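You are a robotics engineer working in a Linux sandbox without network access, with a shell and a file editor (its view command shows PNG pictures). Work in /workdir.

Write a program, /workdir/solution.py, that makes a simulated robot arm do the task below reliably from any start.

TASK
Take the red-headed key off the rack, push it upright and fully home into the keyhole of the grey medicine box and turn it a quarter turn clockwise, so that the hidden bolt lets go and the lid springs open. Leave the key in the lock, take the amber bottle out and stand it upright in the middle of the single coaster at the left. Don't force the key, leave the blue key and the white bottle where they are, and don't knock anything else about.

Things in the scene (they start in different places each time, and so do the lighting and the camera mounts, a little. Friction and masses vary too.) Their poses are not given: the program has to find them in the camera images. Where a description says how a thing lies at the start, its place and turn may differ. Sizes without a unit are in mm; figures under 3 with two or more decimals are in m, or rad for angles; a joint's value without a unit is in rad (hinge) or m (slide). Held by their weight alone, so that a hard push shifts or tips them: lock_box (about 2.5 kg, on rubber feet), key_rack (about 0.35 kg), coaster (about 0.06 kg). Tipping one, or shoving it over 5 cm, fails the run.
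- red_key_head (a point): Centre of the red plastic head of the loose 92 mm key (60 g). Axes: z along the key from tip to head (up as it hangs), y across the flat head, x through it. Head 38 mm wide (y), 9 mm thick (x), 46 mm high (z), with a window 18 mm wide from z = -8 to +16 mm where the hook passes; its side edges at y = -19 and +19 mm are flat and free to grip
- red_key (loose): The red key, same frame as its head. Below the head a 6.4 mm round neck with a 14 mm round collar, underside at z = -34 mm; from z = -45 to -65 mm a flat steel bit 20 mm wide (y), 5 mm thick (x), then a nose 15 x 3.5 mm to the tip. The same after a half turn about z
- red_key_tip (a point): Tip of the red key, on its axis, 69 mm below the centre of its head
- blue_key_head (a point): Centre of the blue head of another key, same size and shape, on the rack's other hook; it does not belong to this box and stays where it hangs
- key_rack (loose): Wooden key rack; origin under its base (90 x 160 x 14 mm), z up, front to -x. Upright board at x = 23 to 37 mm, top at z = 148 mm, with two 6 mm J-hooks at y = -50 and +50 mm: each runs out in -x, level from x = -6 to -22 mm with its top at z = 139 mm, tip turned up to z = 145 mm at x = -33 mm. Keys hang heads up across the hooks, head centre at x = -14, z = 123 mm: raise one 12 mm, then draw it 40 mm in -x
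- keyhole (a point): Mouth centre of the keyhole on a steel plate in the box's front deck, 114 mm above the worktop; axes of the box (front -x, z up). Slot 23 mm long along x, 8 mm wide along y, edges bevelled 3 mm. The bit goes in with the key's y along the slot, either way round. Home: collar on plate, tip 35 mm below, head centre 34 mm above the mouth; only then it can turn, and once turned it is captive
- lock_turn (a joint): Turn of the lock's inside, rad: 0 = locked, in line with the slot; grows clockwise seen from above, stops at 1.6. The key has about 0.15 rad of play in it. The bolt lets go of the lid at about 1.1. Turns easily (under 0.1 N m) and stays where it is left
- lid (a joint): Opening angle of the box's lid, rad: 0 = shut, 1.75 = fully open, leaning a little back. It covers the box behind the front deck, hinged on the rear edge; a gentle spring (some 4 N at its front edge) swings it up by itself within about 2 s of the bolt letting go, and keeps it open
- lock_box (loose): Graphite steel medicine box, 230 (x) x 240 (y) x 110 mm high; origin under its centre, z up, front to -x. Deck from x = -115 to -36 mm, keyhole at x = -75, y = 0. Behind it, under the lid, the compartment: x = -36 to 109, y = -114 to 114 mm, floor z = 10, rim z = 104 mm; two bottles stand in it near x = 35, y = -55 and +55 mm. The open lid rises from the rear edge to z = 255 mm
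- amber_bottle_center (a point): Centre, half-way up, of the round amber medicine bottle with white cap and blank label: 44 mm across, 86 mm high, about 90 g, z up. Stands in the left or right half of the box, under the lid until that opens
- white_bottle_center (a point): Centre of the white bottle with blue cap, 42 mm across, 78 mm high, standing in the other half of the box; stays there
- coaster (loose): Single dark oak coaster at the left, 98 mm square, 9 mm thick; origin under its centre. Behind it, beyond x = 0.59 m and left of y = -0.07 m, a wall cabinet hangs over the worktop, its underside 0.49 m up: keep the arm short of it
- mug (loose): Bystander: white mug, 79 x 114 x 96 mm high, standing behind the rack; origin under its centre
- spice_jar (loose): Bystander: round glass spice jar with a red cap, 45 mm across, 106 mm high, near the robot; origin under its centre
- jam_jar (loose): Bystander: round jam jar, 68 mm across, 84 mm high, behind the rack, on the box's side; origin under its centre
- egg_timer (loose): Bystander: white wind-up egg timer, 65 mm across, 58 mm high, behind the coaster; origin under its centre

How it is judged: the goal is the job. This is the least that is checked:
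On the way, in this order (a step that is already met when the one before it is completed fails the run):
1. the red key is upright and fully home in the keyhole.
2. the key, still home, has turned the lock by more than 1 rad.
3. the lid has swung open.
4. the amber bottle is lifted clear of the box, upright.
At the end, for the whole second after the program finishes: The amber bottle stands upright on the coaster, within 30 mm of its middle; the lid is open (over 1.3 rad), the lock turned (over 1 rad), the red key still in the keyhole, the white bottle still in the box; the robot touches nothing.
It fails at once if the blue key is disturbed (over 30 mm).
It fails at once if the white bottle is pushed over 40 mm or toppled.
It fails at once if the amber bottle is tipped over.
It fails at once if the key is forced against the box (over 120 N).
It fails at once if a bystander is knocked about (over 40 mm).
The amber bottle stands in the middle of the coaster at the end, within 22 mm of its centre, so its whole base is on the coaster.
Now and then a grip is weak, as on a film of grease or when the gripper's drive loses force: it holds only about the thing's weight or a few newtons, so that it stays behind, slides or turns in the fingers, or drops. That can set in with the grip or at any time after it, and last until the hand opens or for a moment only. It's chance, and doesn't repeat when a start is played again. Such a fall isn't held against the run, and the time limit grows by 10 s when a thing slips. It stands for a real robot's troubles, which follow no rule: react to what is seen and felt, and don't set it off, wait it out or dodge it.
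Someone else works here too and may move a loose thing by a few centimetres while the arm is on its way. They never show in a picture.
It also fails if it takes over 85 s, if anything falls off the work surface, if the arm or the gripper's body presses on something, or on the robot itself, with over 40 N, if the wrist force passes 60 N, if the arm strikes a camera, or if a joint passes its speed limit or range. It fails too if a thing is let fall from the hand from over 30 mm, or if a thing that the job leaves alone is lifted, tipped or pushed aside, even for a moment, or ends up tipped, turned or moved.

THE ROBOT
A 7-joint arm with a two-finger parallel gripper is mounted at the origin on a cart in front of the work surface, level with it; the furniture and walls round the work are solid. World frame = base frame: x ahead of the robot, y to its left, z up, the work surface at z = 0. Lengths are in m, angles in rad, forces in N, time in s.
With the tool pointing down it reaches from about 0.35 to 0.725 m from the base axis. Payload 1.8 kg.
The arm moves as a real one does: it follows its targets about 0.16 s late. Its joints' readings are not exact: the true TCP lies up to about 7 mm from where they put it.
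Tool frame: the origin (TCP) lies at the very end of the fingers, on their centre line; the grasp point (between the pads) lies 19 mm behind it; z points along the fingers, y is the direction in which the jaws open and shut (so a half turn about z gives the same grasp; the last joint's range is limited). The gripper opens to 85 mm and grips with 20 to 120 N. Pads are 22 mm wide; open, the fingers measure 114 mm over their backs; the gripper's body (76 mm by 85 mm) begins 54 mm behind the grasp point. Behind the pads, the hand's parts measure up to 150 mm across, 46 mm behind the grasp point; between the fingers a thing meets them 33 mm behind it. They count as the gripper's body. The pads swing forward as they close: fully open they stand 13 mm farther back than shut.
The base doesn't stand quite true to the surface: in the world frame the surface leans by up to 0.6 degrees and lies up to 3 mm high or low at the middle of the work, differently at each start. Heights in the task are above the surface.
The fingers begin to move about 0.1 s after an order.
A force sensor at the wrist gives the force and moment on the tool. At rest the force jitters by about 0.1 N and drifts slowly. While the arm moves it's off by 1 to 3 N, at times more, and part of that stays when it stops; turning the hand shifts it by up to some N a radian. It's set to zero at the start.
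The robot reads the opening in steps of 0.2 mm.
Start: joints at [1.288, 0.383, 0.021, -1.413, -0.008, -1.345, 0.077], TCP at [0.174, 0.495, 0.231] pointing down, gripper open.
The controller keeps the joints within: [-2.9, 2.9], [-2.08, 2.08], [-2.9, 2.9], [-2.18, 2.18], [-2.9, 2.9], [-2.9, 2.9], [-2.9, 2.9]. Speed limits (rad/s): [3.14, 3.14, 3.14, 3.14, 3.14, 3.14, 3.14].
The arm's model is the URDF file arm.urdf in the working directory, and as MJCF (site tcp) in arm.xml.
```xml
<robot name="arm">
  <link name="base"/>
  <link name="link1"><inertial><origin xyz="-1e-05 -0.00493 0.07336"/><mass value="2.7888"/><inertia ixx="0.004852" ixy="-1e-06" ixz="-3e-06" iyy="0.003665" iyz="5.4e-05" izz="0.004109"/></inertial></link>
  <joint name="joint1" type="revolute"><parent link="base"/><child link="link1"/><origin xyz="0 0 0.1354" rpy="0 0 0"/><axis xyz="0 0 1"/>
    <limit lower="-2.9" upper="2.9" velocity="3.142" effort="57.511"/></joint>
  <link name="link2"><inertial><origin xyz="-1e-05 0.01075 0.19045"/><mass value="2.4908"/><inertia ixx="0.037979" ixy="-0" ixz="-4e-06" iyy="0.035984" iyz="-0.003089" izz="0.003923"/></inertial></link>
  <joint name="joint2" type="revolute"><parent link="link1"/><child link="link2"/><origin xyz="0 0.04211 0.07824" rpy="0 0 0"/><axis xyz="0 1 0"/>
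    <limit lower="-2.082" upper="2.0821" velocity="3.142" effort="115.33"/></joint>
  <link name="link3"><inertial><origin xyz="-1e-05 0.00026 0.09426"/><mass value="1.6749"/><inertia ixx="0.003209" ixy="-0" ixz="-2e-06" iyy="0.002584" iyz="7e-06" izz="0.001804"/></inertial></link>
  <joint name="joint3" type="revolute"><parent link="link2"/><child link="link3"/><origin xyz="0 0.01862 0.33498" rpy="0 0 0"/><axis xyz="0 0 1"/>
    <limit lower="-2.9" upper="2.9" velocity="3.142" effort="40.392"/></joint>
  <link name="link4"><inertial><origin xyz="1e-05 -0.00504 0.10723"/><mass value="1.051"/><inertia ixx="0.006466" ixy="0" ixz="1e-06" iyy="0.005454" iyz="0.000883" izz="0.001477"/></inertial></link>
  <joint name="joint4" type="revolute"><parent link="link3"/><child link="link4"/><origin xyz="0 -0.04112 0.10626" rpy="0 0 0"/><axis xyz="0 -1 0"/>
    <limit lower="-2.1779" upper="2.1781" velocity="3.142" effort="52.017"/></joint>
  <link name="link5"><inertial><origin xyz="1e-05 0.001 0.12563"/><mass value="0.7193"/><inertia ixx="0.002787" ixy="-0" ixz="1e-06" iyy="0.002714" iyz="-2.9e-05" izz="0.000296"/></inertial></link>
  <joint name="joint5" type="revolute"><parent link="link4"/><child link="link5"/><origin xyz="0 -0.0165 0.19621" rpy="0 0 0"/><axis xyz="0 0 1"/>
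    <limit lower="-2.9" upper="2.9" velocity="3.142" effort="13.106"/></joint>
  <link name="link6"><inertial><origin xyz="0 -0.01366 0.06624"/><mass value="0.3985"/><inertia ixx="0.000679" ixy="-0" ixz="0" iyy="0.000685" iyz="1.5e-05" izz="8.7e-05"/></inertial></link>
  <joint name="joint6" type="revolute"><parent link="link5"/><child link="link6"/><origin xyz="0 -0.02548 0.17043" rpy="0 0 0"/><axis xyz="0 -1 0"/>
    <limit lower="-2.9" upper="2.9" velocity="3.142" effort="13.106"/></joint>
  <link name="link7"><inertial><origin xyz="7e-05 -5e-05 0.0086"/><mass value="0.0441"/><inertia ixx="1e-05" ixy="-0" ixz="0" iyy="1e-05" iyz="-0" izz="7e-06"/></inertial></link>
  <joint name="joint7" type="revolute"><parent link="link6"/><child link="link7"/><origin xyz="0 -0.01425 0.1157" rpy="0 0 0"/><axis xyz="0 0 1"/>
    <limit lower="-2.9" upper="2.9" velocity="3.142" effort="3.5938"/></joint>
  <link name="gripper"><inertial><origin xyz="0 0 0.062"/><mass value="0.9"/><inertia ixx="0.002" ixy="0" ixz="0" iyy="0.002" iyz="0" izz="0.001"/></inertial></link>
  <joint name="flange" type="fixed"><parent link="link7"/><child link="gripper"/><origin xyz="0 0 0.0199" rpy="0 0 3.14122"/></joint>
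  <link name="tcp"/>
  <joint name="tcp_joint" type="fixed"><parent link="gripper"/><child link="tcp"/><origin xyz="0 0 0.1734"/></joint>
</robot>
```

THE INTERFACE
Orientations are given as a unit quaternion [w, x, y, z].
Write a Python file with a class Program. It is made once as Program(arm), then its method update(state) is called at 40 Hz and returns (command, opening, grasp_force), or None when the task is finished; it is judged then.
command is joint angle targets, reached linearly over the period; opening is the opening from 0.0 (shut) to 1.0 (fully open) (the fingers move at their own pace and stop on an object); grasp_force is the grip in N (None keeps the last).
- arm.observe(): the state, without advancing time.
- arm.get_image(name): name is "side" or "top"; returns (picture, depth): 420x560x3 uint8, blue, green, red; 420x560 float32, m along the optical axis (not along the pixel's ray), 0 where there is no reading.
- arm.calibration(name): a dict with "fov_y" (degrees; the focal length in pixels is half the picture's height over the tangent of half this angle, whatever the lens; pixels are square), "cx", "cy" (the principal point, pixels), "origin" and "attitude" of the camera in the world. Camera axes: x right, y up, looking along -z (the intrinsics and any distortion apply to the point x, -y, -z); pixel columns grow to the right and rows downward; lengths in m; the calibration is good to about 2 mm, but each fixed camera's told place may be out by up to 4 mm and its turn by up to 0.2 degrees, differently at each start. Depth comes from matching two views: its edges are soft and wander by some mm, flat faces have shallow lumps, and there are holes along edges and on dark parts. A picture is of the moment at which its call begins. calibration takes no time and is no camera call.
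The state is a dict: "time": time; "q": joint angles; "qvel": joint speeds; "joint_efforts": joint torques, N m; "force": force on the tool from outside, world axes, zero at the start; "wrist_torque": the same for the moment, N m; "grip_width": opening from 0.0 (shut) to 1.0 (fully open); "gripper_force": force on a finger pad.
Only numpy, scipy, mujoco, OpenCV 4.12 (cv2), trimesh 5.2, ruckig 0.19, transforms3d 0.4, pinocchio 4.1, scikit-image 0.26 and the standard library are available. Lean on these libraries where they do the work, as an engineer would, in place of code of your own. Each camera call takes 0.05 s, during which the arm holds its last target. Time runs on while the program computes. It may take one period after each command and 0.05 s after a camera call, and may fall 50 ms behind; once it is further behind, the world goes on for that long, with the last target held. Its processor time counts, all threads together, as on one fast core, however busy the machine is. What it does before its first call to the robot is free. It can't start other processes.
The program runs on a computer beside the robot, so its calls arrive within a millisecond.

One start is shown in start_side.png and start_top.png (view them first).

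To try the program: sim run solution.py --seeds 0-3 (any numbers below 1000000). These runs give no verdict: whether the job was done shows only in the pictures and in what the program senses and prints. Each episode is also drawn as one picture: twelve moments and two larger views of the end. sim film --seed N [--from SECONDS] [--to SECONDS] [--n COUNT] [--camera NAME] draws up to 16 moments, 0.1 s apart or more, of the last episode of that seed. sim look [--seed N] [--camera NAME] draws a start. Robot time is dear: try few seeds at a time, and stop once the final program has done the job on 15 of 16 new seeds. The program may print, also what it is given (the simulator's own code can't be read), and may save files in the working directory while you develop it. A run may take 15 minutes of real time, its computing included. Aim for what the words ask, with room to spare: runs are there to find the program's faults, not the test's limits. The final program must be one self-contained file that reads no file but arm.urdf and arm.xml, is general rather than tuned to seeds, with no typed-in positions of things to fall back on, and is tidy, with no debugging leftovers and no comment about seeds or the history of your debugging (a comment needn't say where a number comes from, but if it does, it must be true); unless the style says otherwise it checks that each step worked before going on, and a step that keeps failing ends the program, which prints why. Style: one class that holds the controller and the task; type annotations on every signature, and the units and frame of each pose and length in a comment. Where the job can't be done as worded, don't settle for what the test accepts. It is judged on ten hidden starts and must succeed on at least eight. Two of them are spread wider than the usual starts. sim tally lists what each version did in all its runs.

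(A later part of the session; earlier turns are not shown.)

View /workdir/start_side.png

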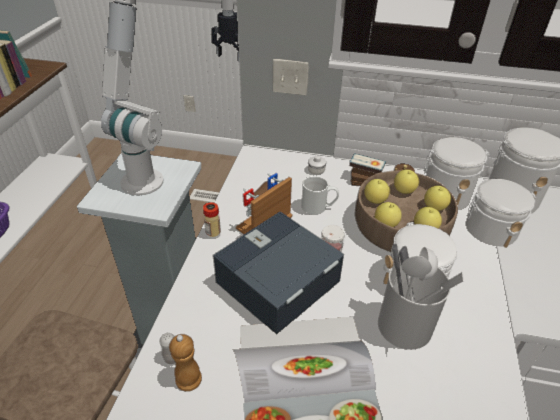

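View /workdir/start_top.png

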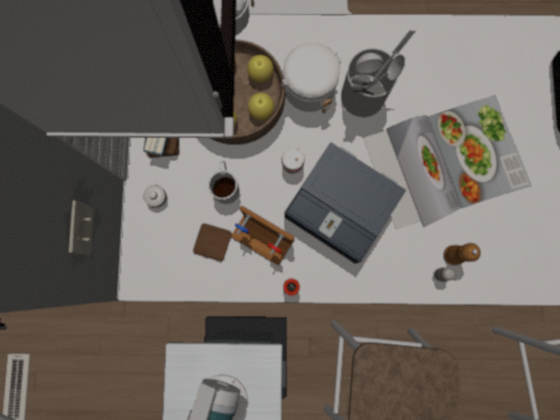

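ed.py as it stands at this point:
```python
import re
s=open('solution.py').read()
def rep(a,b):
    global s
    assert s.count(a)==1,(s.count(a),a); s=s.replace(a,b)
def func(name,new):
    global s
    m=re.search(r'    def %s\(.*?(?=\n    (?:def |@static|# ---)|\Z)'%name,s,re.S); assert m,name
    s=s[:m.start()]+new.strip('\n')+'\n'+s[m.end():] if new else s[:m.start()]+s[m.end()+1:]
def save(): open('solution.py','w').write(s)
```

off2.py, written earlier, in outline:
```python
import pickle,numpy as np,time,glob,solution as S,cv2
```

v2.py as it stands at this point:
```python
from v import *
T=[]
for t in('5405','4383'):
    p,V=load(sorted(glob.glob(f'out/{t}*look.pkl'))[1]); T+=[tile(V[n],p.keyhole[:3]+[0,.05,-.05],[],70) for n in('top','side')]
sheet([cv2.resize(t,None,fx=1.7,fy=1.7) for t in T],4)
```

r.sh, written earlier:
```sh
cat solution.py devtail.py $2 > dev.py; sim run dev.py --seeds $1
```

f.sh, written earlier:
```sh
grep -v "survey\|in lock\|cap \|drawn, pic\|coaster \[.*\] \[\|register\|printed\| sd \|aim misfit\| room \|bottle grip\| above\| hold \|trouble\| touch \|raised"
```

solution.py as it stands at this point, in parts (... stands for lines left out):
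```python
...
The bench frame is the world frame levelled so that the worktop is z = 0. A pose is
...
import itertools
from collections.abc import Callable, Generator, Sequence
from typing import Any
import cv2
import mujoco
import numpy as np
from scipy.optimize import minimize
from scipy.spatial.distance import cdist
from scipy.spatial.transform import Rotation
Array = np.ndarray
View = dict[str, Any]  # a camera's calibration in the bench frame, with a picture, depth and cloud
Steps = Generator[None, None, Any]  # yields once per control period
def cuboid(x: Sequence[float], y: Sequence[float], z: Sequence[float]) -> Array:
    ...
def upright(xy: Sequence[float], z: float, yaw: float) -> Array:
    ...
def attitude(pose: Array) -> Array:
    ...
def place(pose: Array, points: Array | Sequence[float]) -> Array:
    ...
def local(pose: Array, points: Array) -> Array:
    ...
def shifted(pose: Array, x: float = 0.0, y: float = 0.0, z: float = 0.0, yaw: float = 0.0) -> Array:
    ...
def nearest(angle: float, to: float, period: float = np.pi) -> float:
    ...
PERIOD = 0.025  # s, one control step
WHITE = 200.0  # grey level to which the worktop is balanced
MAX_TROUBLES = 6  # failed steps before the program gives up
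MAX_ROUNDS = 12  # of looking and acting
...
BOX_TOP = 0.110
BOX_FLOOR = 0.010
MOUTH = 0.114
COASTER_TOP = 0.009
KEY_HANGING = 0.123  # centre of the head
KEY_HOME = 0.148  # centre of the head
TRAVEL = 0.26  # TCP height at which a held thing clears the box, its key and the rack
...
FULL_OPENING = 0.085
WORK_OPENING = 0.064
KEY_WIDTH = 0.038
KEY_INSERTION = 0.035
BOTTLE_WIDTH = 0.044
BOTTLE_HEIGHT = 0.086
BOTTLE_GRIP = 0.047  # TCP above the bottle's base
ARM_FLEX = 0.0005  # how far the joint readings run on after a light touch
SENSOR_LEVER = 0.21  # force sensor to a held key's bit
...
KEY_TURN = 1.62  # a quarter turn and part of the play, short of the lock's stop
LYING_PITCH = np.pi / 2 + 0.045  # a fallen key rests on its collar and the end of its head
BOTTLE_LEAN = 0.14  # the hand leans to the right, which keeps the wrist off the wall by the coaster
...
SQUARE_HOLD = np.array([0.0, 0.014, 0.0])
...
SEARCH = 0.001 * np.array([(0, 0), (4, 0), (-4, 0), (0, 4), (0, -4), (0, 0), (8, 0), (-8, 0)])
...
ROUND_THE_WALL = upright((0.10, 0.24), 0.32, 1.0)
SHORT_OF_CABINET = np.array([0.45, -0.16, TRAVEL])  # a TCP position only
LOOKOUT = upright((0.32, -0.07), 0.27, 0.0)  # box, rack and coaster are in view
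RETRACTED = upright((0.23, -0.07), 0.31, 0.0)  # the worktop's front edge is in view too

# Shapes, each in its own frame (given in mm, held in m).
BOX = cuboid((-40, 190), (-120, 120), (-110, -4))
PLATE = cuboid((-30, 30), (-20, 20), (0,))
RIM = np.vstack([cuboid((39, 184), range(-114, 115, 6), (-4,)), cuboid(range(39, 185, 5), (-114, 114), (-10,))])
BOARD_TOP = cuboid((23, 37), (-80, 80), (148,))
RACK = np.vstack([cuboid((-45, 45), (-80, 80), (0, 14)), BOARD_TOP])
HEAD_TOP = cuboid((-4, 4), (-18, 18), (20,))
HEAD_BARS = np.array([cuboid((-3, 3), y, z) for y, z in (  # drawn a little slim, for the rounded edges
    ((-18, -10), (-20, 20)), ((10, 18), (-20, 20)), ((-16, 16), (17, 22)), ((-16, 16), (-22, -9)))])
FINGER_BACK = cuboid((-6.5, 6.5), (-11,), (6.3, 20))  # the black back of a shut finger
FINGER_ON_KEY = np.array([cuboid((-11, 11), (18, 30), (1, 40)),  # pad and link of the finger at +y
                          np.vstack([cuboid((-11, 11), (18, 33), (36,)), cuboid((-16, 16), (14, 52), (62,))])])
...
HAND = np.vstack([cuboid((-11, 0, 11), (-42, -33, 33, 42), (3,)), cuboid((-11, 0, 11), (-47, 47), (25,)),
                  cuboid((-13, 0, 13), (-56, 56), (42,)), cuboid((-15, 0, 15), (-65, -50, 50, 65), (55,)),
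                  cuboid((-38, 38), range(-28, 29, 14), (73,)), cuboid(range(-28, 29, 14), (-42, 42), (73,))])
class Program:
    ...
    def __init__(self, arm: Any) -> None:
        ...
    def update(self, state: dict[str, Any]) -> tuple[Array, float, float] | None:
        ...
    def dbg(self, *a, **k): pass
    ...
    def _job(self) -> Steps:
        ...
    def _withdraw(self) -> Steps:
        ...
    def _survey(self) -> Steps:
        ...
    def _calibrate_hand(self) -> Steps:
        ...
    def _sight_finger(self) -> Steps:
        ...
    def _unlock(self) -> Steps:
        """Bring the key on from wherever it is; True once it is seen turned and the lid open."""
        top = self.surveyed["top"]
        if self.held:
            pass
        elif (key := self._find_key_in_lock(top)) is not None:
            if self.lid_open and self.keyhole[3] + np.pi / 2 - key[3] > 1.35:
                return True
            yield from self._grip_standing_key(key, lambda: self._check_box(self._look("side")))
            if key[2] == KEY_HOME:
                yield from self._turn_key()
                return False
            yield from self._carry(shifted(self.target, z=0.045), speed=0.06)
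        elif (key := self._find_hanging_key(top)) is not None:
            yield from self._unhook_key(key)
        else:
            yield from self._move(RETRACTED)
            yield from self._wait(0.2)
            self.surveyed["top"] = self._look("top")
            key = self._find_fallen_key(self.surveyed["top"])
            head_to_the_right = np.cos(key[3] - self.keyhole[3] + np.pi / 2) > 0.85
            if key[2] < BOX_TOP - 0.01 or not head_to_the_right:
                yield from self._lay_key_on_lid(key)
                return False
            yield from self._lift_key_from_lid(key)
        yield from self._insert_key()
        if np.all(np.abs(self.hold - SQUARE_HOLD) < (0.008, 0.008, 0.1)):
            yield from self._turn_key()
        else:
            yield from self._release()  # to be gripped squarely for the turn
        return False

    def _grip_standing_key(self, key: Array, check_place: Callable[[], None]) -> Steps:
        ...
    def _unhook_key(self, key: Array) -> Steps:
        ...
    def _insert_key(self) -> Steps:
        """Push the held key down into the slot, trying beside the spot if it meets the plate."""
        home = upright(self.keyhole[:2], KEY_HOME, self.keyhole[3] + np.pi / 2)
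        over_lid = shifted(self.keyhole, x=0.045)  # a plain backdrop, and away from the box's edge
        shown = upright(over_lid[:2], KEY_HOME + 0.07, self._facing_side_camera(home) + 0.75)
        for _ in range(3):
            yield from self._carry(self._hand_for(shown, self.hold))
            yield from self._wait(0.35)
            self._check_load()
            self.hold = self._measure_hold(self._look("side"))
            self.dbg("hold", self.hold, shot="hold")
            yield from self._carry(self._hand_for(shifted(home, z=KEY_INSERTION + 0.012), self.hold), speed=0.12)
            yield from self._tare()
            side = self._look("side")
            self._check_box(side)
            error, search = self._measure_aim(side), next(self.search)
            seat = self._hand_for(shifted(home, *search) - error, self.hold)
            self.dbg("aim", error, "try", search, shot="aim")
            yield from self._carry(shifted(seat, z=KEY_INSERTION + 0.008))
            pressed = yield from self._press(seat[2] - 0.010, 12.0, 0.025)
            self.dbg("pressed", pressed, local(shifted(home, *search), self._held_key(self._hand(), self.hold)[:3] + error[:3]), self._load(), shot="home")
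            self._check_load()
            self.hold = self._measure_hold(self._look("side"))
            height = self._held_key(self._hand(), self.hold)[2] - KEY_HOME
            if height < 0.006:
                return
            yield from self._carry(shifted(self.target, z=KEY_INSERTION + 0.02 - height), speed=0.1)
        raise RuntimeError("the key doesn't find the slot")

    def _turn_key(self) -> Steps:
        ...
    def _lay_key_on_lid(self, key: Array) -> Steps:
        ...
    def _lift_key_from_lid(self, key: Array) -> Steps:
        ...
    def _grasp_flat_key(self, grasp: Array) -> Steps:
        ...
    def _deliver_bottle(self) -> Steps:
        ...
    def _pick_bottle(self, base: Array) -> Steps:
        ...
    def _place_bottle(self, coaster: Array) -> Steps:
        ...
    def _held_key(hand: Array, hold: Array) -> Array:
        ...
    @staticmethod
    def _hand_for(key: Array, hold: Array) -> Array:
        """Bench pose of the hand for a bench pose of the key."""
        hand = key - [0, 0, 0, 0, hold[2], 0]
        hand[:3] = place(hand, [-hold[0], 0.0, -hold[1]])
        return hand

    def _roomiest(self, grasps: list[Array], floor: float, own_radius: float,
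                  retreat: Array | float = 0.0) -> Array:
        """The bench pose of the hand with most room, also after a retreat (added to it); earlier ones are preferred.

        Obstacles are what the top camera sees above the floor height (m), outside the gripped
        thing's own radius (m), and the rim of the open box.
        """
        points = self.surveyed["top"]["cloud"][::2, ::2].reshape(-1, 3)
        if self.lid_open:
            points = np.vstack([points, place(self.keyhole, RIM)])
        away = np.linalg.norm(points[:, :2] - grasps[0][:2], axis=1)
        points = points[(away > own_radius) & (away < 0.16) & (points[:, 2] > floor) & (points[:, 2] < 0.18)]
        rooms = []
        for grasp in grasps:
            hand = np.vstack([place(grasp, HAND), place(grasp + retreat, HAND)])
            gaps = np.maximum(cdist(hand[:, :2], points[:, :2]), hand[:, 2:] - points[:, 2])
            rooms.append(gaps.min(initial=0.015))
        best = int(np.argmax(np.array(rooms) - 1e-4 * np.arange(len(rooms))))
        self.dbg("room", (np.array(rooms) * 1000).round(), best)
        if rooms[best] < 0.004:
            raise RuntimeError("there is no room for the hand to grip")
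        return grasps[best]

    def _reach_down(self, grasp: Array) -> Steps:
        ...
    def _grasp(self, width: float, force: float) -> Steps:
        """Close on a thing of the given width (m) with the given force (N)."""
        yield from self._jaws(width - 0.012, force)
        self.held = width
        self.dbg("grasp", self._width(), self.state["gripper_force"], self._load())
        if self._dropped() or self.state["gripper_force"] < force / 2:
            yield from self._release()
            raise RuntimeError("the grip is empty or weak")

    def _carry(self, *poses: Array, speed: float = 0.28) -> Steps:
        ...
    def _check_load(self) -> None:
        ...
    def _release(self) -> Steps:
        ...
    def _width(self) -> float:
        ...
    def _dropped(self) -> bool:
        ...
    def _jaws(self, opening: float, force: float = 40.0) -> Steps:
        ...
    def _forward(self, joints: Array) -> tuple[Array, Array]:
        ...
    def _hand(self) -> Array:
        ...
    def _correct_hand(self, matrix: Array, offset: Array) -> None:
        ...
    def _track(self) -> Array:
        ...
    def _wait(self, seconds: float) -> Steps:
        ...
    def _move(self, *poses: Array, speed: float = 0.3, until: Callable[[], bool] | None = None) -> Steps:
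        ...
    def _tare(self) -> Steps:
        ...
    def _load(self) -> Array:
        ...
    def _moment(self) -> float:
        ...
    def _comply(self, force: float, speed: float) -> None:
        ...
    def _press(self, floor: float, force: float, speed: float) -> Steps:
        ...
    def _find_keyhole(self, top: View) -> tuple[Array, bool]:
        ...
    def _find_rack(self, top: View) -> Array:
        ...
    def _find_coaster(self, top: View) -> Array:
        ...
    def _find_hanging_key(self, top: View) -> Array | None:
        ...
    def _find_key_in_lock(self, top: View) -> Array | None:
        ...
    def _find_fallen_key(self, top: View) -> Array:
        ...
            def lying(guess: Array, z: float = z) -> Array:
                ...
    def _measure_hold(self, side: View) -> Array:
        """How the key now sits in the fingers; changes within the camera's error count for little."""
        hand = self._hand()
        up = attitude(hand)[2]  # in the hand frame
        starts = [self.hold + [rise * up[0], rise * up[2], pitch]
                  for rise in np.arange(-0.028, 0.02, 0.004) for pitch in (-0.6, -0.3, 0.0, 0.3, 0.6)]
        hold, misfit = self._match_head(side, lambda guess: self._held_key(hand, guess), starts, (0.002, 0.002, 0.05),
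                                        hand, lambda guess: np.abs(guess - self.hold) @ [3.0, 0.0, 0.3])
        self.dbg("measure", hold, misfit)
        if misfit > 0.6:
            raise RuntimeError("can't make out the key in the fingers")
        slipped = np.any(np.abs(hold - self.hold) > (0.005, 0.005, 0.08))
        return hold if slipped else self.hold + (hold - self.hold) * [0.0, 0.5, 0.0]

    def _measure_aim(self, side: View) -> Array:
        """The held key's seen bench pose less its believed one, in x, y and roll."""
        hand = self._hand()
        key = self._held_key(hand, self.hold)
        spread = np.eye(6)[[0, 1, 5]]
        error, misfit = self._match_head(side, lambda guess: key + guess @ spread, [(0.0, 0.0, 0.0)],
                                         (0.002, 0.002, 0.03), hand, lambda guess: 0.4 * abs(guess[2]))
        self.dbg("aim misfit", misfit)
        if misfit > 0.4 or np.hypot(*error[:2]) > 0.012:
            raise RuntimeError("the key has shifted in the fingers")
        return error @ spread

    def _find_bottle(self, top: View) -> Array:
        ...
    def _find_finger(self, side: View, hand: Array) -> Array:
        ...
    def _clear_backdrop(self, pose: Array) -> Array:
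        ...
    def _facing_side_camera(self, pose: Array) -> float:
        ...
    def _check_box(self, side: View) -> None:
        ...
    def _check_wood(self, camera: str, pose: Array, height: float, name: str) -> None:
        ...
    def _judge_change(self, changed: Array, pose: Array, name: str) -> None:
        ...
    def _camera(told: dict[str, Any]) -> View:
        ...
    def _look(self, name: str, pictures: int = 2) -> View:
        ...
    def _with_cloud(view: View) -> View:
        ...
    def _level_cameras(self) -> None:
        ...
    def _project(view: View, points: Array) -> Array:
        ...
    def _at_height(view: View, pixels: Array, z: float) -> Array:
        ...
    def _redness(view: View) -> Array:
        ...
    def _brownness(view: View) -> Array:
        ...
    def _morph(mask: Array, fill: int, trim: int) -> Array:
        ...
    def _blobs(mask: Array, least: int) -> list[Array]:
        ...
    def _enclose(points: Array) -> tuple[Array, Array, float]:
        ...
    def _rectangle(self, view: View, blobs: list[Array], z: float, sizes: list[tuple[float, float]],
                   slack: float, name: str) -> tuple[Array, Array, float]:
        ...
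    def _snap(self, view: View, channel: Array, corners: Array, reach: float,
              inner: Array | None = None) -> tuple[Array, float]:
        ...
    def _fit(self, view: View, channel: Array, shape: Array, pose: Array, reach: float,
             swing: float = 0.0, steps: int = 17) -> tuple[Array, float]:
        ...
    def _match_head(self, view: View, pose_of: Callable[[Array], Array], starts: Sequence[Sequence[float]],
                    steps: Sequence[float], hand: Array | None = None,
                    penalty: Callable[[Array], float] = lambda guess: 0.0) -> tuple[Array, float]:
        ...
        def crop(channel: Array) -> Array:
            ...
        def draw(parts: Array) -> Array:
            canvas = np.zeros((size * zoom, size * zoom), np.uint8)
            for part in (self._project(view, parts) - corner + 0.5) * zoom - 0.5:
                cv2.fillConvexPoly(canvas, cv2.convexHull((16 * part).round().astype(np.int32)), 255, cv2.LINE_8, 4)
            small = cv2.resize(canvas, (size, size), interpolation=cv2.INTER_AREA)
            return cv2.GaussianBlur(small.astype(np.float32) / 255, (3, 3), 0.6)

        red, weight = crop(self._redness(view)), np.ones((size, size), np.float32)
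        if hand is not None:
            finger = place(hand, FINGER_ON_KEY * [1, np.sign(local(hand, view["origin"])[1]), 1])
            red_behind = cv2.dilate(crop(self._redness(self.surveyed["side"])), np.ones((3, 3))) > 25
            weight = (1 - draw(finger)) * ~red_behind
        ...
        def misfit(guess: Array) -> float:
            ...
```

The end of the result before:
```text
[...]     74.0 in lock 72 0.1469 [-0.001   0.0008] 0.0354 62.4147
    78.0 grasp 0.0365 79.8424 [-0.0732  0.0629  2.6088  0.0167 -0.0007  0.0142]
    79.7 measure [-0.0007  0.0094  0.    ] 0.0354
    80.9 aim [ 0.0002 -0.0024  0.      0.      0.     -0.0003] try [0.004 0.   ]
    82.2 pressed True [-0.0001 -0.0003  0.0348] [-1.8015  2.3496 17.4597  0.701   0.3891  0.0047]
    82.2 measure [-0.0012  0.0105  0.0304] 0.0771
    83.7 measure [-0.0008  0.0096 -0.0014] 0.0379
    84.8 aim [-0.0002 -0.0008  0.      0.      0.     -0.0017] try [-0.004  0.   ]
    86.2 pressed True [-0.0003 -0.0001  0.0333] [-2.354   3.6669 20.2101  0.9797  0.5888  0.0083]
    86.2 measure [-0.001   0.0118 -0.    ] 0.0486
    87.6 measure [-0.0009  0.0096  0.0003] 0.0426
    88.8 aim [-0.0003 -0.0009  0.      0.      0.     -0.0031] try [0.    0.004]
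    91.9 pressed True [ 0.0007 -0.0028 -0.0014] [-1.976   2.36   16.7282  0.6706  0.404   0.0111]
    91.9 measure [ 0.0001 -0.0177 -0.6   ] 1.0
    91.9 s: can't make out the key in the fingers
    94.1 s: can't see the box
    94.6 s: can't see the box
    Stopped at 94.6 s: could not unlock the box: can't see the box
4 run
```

```bash
cd /workdir; awk '/^seed 7/,/^seed 8/' run.txt | grep "survey\|bottle \["; sim film --seed 7 --from 31 --to 44 --n 16
```

View /workdir/pics/part_4_7.png

```text
    2.4 survey [ 0.4024 -0.3388  0.114  -0.497 ] False [0.4656 0.0444 0.     0.2899]
    19.9 survey [ 0.4022 -0.3389  0.114  -0.5023] False [0.4654 0.0445 0.     0.2908]
    35.6 survey [ 0.4023 -0.3389  0.114  -0.4994] False [0.4652 0.0447 0.     0.2905]
    44.4 survey [ 0.3819 -0.3251  0.114  -0.5044] False [0.4661 0.0424 0.     0.2908]
    59.3 survey [ 0.3821 -0.3252  0.114  -0.5019] True [0.4667 0.0407 0.     0.2829]
    59.3 bottle [ 0.5525 -0.3485  0.01  ] [ 0.1606  0.0616 -0.104 ] coaster [0.4386 0.2137] [ 0.1139 -0.5622  0.001 ]
    60.0 survey [ 0.382  -0.3252  0.114  -0.5027] True [0.4653 0.0448 0.     0.2878]
    60.0 bottle [ 0.5525 -0.348   0.01  ] [ 0.1604  0.0622 -0.104 ] coaster [0.4386 0.2137] [ 0.114  -0.5617  0.001 ]
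    60.7 survey [ 0.3819 -0.325   0.114  -0.5017] True [0.4663 0.0417 0.     0.2834]
    60.7 bottle [ 0.5525 -0.348   0.01  ] [ 0.1606  0.0619 -0.104 ] coaster [0.4389 0.2138] [ 0.1136 -0.5617  0.001 ]
    61.3 survey [ 0.3819 -0.3252  0.114  -0.5017] True [0.4657 0.0439 0.     0.2942]
    61.3 bottle [ 0.5525 -0.3482  0.01  ] [ 0.1606  0.0619 -0.104 ] coaster [0.4386 0.2137] [ 0.1139 -0.5619  0.001 ]
picture: /workdir/pics/part_4_7.png
```

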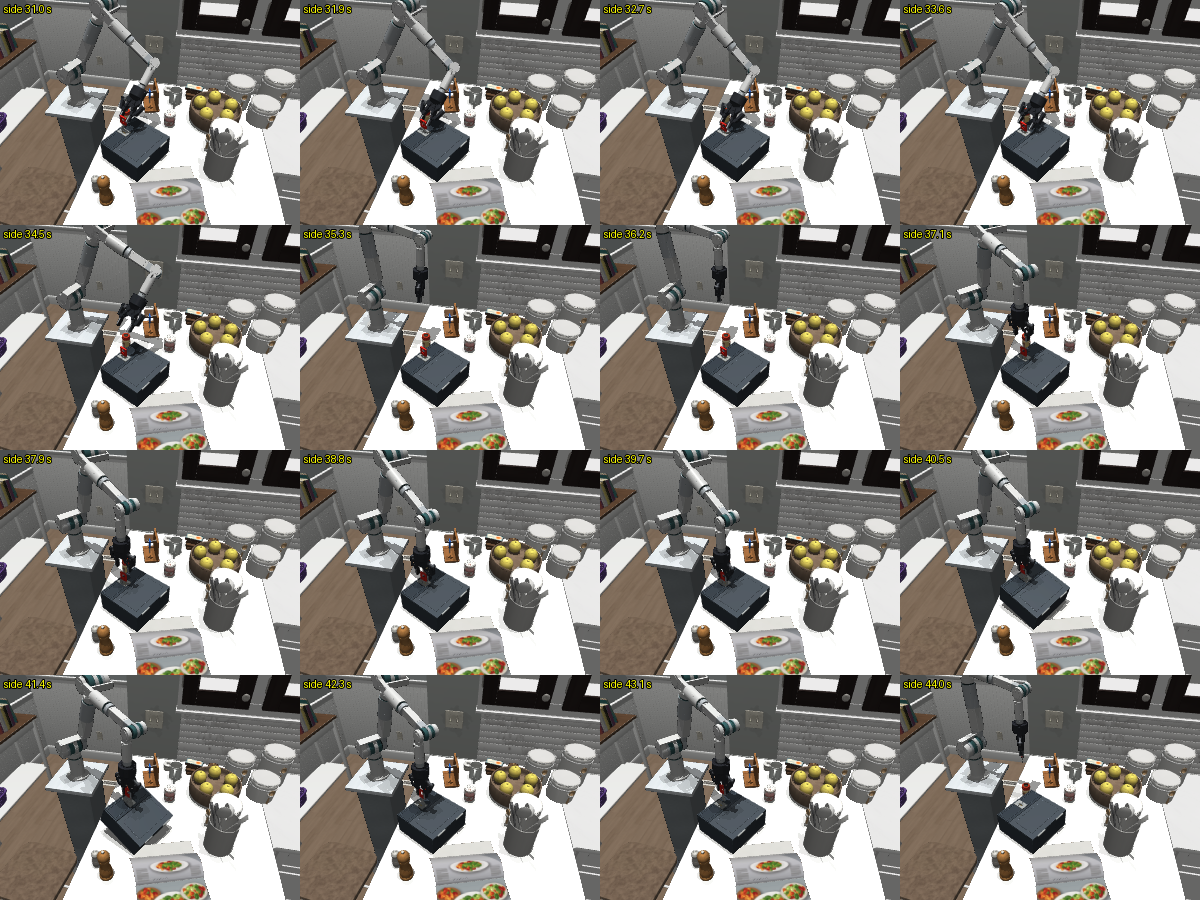

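```bash
cd /workdir; python3 - <<'E'
from ed import *
rep('''            if key[2] == KEY_HOME:
                yield from self._turn_key()
                return False
            yield from self._carry(shifted(self.target, z=0.045), speed=0.06)
''','''            if key[2] < KEY_HOME + 0.01:
                yield from self._turn_key()
                return False
            yield from self._lift_off_slot(KEY_HOME + KEY_INSERTION + 0.015 - key[2])
''')
rep('''            yield from self._carry(shifted(self.target, z=KEY_INSERTION + 0.02 - height), speed=0.1)
        raise RuntimeError("the key doesn't find the slot")
''','''            yield from self._lift_off_slot(KEY_INSERTION + 0.015 - height)
        raise RuntimeError("the key doesn't find the slot")

    def _lift_off_slot(self, rise: float) -> Steps:
        """Raise the held key (m), but let go of it if the lock holds it back."""
        if not (yield from self._move(shifted(self.target, z=rise), speed=0.03, until=lambda: self._load()[2] < -5)):
            self.target[2] = self._hand()[2]
            yield from self._release()
            raise RuntimeError("the key is caught in the lock")
''')
rep('''        self.held = width
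''','''        self.held, self.search = width, itertools.cycle(SEARCH)
''')
rep('''        hold, misfit = self._match_head(side, lambda guess: self._held_key(hand, guess), starts, (0.002, 0.002, 0.05),
                                        hand, lambda guess: np.abs(guess - self.hold) @ [3.0, 0.0, 0.3])''','''        trust = np.array([3.0, 0.0, 0.3 if self._held_squarely() else 0.03])  # misfit per m, m and rad of change
        hold, misfit = self._match_head(side, lambda guess: self._held_key(hand, guess), starts, (0.002, 0.002, 0.05),
                                        hand, lambda guess: np.abs(guess - self.hold) @ trust)''')
rep('''        if misfit > 0.6:
            raise RuntimeError("can't make out the key in the fingers")
        slipped = np.any(np.abs(hold - self.hold) > (0.005, 0.005, 0.08))
        return hold if slipped else self.hold + (hold - self.hold) * [0.0, 0.5, 0.0]''','''        if misfit > 0.5:
            return self.hold
        if not self._held_squarely() or np.any(np.abs(hold - self.hold) > (0.005, 0.005, 0.06)):
            return hold
        return self.hold + (hold - self.hold) * [0.0, 0.5, 0.0]''')
rep('"""How the key now sits in the fingers; changes within the camera\'s error count for little."""','"""The key\'s hold as seen; a square hold is trusted over changes within the camera\'s error."""')
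rep('if np.all(np.abs(self.hold - SQUARE_HOLD) < (0.008, 0.008, 0.1)):','if self._held_squarely():')
rep('''    def _roomiest(''','''    def _held_squarely(self) -> bool:
        return bool(np.all(np.abs(self.hold - SQUARE_HOLD) < (0.008, 0.008, 0.1)))

    def _roomiest(''')
rep('''            red_behind = cv2.dilate(crop(self._redness(self.surveyed["side"])), np.ones((3, 3))) > 25
''','''            always_red = np.minimum(self._redness(self.first["side"]), self._redness(self.surveyed["side"]))
            red_behind = cv2.dilate(crop(always_red), np.ones((3, 3))) > 25
''')
rep('''"the key has shifted in the fingers"''','''"the key isn't seen where the fingers should hold it"''')
save()
E
cat > m.py <<'E'
MODES={'4297':'drop_mid','5405':'drop_turn','8731':'drop_rack','4383':'drop_mid'}
E
cat m.py inj.py > x.py; rm -r out; mkdir out;  sh r.sh 7,8,10,17 x.py >run.txt; sh f.sh <run.txt | sed 's/fallen.*(\(0\.[0-9]\{3\}\)[0-9]*, array/fallen \1/' | cut -c1-150; sim tally | tail -4
```

```text
seed 7: ran (62.43 s, 0.05 s of it while the program computed)
  peaks (forces smoothed over 0.04 s; joint_speed as a share of its limit): {'wrist_N': 13.63, 'joint_speed': 0.71}
    tag 4297
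    14.4 grasp 0.0365 79.5711 [ 0.1965  0.1622  2.8554  0.066   0.0142 -0.0043]
    INJECT drop_mid 18.15 [ 0.4152 -0.1007  0.2222]
    18.3 s: the load slipped out of the fingers
    21.1 fallen 0.039([ 0.4203, -0.2678,  0.113 , -1.6217,  1.6158,  0.    ]))]
    25.8 flat [-0.0002  0.0003 -0.0072 -0.0078 -0.0069  0.0006]
    26.4 grasp 0.0344 100.1591 [-0.4884 -0.4678  2.5984  0.2268  0.0325  0.0272]
    29.1 measure [-0.0026  0.0003 -0.8045] 0.0445
    30.3 aim [-0.0003  0.0017  0.      0.      0.      0.    ] try [0. 0.]
    33.0 pressed True [-0.0011 -0.0007 -0.0008] [-0.0213  6.5219 11.8344 -0.3657  0.8161 -0.4446]
    33.0 measure [-0.0045  0.0024 -0.8309] 0.07
    35.7 in lock 68 0.1473 [0.001  0.0005] -0.0146 73.2096
    39.6 grasp 0.0365 79.8084 [-0.2498  0.1557  3.253   0.0806 -0.0243  0.0038]
    42.9 turned False [-1.522  -1.935   6.6691 -0.0038  0.0124  0.0323] 0.0365
    45.2 in lock 64 0.1462 [ 0. -0.] 1.5354 80.1036
    45.2 room [8. 6. 4. 4. 4. 4. 2. 2. 1. 2. 2. 2. 1. 2. 5. 8. 9. 7. 5. 4. 3. 3. 4. 3. 2. 2. 3. 3. 4. 5. 5. 4. 1. 1.] 0
    50.3 grasp 0.0405 61.0657 [ 0.431  -0.0772  5.5356  0.097   0.0478  0.0029]
    58.0 placed True [ 0.0015  0.0007 -0.0009  0.0004 -0.0023 -0.0043] [-2.3485 -1.5007 14.2636  0.1541  0.4601  0.0526]
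    Done at 60.8 s: the box is open and the bottle is on the coaster
seed 8: ran (51.58 s)
  peaks (forces smoothed over 0.04 s; joint_speed as a share of its limit): {'wrist_N': 18.77, 'joint_speed': 0.71}; upsets: ['coaster was moved 16 mm
    tag 5405
    13.9 grasp 0.0365 79.6467 [-0.1294  0.2861  2.3716 -0.0122  0.     -0.0058]
    18.8 measure [ 0.0002  0.0137 -0.0026] 0.0374
    20.0 aim [-0.0003  0.0011  0.      0.      0.     -0.0001] try [0. 0.]
    22.6 pressed True [-0.0001 -0.0006 -0.0003] [-2.3251  2.1622 17.4541  0.4836  0.5387  0.0135]
    22.6 measure [ 0.     0.015 -0.004] 0.0298
    INJECT drop_turn 24.075 [ 0.4001 -0.3146  0.1344]
    24.2 s: the load slipped out of the fingers
    26.1 in lock 41 0.143 [-0.0005  0.0008] 0.8354 81.3624
    29.9 grasp 0.0365 79.6752 [ 0.0454 -0.3038  2.4411 -0.0093 -0.0206  0.0051]
    33.1 turned False [ 0.4357  2.4219  7.2714  0.0524 -0.0358  0.0654] 0.0365
    35.4 in lock 66 0.1448 [-0.001   0.0008] 1.4854 80.5577
    35.4 room [ 4.  4.  3.  1.  1.  1.  2.  2.  3.  3.  2.  2.  4.  6. 10.  9.  7.  6.  5.  5.  5.  5.  5.  4.  4.  5.  5.  5.  5.  2.  1.  3.  3.  1.
    39.9 grasp 0.0405 60.8027 [-0.4757  0.5144  7.0376  0.2513  0.0196  0.0071]
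    47.1 placed True [ 0.0014  0.0004  0.0004 -0.0108 -0.0016 -0.0023] [-1.8029 -0.3347 11.549   0.2029  0.5344  0.0532]
    Done at 50.0 s: the box is open and the bottle is on the coaster
seed 10: ran (91.42 s, 0.05 s of it while the program computed)
  peaks (forces smoothed over 0.04 s; joint_speed as a share of its limit): {'wrist_N': 20.55, 'joint_speed': 0.74}
    tag 8731
    13.9 grasp 0.0365 79.6108 [-0.1786  0.2996  2.9664  0.0559 -0.0127 -0.0086]
    INJECT drop_rack 16.425 [ 0.4627 -0.0169  0.1367]
    16.6 s: the load slipped out of the fingers
    19.2 fallen 0.082([0.524 , 0.0045, 0.0179, 0.4075, 1.6158, 0.    ]))]
    19.2 room [ 1.  1.  2. 14. 13. 12.  1.  0.  1. 15. 15. 12.  1.  1.  1.] 9
    23.4 flat [-0.0021 -0.0009 -0.005  -0.0037  0.0045  0.0025]
    24.0 grasp 0.0346 99.6147 [-0.4805 -0.1186  2.0089  0.0379 -0.1067 -0.0026]
    25.1 s: the load slipped out of the fingers
    28.0 fallen 0.047([ 0.4908, -0.0432,  0.0137,  0.3663,  1.6158,  0.    ]))]
    28.0 room [13. 15.  8. 15. 15. 15.  3.  2.  3. 15. 15. 15.  1.  0.  1.] 1
    31.4 flat [-0.0028 -0.0022  0.0086 -0.0022  0.0072 -0.0002]
    32.1 grasp 0.0259 0.0 [ 0.1719 -0.0511 -0.1172  0.0128  0.0041  0.0188]
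    32.6 s: the grip is empty or weak
    35.6 fallen 0.048([ 0.4913, -0.0444,  0.0137,  0.3453,  1.6158,  0.    ]))]
    35.6 room [ 7.  3. 11. 15. 15. 15.  3.  3.  3. 15. 15. 15.  1.  1.  0.] 3
    40.5 flat [-0.0027  0.0001 -0.0168 -0.0011  0.0024  0.0022]
    41.0 grasp 0.0354 99.5225 [-0.6872 -0.209   2.5273  0.019  -0.0162  0.0202]
    50.5 fallen 0.010([ 0.524 , -0.3452,  0.114 , -2.0575,  1.6158,  0.    ]))]
    55.0 flat [-0.0002 -0.0005 -0.007  -0.0146 -0.0057  0.0069]
    55.6 grasp 0.0344 99.7996 [-1.867  -0.6317  3.9325  0.4257  0.05    0.1847]
    58.2 measure [-0.0027 -0.0006 -0.7986] 0.0385
    59.4 aim [ 0.0003  0.0019  0.      0.      0.     -0.0001] try [0. 0.]
    62.1 pressed True [-0.0008 -0.0004  0.0009] [-1.869   5.0138 12.22   -0.5885  1.1659 -0.5788]
    62.1 measure [-0.0039  0.0011 -0.8195] 0.0488
    64.8 in lock 50 0.1449 [-0.0002  0.0013] -0.0146 73.2171
    68.7 grasp 0.0365 79.8086 [-0.4484 -0.1918  3.5964  0.0238  0.0028 -0.0072]
    71.9 turned False [ 1.3687  1.0852 11.5255  0.159  -0.0509  0.0553] 0.0365
    74.2 in lock 59 0.1445 [0.0003 0.0015] 1.5854 64.762
    74.2 room [10. 10.  7.  6.  5.  4.  5.  6.  7.  6.  5.  5.  5.  6.  8. 10. 10.  8.  6.  4.  3.  3.  2.  2.  2.  1.  1.  2.  3.  3.  4.  5.  5.  5.
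    79.3 grasp 0.0407 60.7675 [ 0.1336 -0.5972  5.3802  0.0314  0.087  -0.002 ]
    87.0 placed True [ 0.0015  0.0004 -0.0025 -0.0002 -0.0021 -0.0041] [-1.5424 -0.9926 14.1192  0.1887  0.589   0.0577]
    Done at 89.8 s: the box is open and the bottle is on the coaster
seed 17: ran (61.9 s)
  peaks (forces smoothed over 0.04 s; joint_speed as a share of its limit): {'wrist_N': 14.04, 'joint_speed': 0.71}
    tag 4383
    14.0 grasp 0.0365 79.512 [-0.3756  0.6847  2.5914  0.0519  0.0026 -0.0155]
    INJECT drop_mid 17.75 [ 0.4389 -0.1961  0.2192]
    17.9 s: the load slipped out of the fingers
    20.9 fallen 0.011([ 0.4632, -0.3983,  0.1153, -1.5857,  1.6158,  0.    ]))]
    25.7 flat [-0.0012  0.0005 -0.0082 -0.0025 -0.0006  0.0075]
    26.3 grasp 0.0346 99.5572 [ 0.7206 -0.0759  1.1521  0.1173 -0.0881 -0.0864]
    29.0 measure [ 0.0013 -0.0003 -0.8462] 0.0549
    30.2 aim [0.0006 0.0012 0.     0.     0.     0.001 ] try [0. 0.]
    33.0 pressed True [-0.0008 -0.0006 -0.0014] [-0.2773  5.9865 10.8473 -0.4363  0.7369 -0.4385]
    33.0 measure [ 0.0008  0.0005 -0.8802] 0.0498
    35.7 in lock 78 0.1485 [0.     0.0002] 0.0354 64.6928
    39.7 grasp 0.0365 79.7804 [-0.0063  0.1634  2.4244  0.0009  0.005   0.0167]
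    42.9 turned False [ 1.3874 -1.1034  6.986   0.1458  0.0032  0.1246] 0.0365
    45.4 in lock 76 0.1478 [-0.0005 -0.0002] 1.5354 69.6215
    45.4 room [4. 4. 4. 3. 2. 1. 3. 3. 2. 1. 1. 2. 3. 0. 2. 6. 4. 2. 1. 1. 2. 1. 0. 1. 1. 2. 2. 1. 2. 4. 2. 2. 4. 2.] 15
    50.0 grasp 0.0405 60.905 [-0.5856  1.3598  6.14    0.1864 -0.0015  0.0167]
    57.5 placed True [ 0.0017  0.0006 -0.0011  0.0008 -0.0018 -0.0048] [-2.2034 -0.4884 15.2063  0.257   0.3256  0.0592]
    Done at 60.3 s: the box is open and the bottle is on the coaster
4 run
version 12, dev.py: 5 runs, on seeds 7-8,10,15,17; peak wrist force 18 N, highest fall 751 mm, largest shift of a thing to be left alone 0 mm
version 13, dev.py: 4 runs, on seeds 7-8,10,17; peak wrist force 27 N, highest fall 70 mm, largest shift of a thing to be left alone 498 mm
version 14, dev.py: 4 runs, on seeds 7-8,10,17; peak wrist force 21 N, highest fall 70 mm, largest shift of a thing to be left alone 5 mm
The program as it stands hasn't run.
```

```bash
cd /workdir; python3 - <<'E'
from ed import *
rep('''            points = np.vstack([points, place(self.keyhole, RIM)])
''','''            inset = np.array([0.0725, 0.114]) - np.abs(local(self.keyhole, points)[:, :2] - [0.1115, 0.0])
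            points = np.vstack([points[np.abs(inset.min(1)) > 0.02], place(self.keyhole, RIM)])
''')
rep("thing's own radius (m), and the rim of the open box.","thing's own radius (m). Near the open box's walls, where depth is blurred, their known shape is used.")
rep('''RIM = np.vstack([cuboid((39, 184), range(-114, 115, 6), (-4,)), cuboid(range(39, 185, 5), (-114, 114), (-10,))])''','''WALLS = np.vstack([cuboid((39,), range(-114, 115, 4), (-4,)), cuboid((184,), range(-114, 115, 4), (5,)),  # their tops
                   cuboid(range(39, 185, 4), (-114, 114), (-10,))])''')
rep('place(self.keyhole, RIM)','place(self.keyhole, WALLS)')
save()
E
cat > v2.py <<'E'
from off2 import *
for f in sorted(glob.glob('out/*look.pkl')+glob.glob('out3/*07_look.pkl')):
    p,V=load(f); p.dbg=lambda *a,**k:0; p.keyhole,p.lid_open=p._find_keyhole(V['top'])
    if not p.lid_open: continue
    try:b=p._find_bottle(V['top'])
    except RuntimeError: continue
    if b[1]>0: continue
    p.dbg=lambda *a:print(f[-16:],S.local(p.keyhole,b)[:2].round(3),' '.join('%d'%x for x in a[1]),a[2]); h=np.arctan2(b[1],b[0])
    p._roomiest([S.shifted(np.array([*b[:2],b[2]+.047,h+t,-.14,0]),x=.0025) for t in np.arange(2.3,-1.1,-.1)],.03,.036)
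E
python3 v2.py
```

```text
4297_11_look.pkl [0.105 0.054] 8 6 4 4 4 3 1 1 1 2 2 2 1 2 5 8 9 7 5 4 4 4 4 3 2 3 2 4 5 5 5 4 1 1 0
4383_11_look.pkl [0.102 0.058] 4 4 4 3 1 1 2 2 2 2 1 4 2 2 3 7 4 3 1 1 2 0 0 2 1 2 2 1 2 4 2 1 3 2 15
5405_09_look.pkl [0.103 0.052] 4 4 3 2 1 2 2 1 2 3 3 0 3 5 9 9 7 6 5 5 5 5 4 4 4 5 5 5 5 2 1 3 2 1 14
5405_13_look.pkl [ 0.02  -0.048] 1 1 1 1 1 1 1 1 1 1 1 1 1 0 0 1 1 1 0 1 1 0 0 0 0 0 1 1 1 0 1 0 1 1 1
Traceback (most recent call last):
  File "/workdir/v2.py", line 9, in <module>
    p._roomiest([S.shifted(np.array([*b[:2],b[2]+.047,h+t,-.14,0]),x=.0025) for t in np.arange(2.3,-1.1,-.1)],.03,.036)
    ~~~~~~~~~~~^^^^^^^^^^^^^^^^^^^^^^^^^^^^^^^^^^^^^^^^^^^^^^^^^^^^^^^^^^^^^^^^^^^^^^^^^^^^^^^^^^^^^^^^^^^^^^^^^^^^^^^^
  File "/workdir/solution.py", line 495, in _roomiest
    raise RuntimeError("there is no room for the hand to grip")
RuntimeError: there is no room for the hand to grip
```

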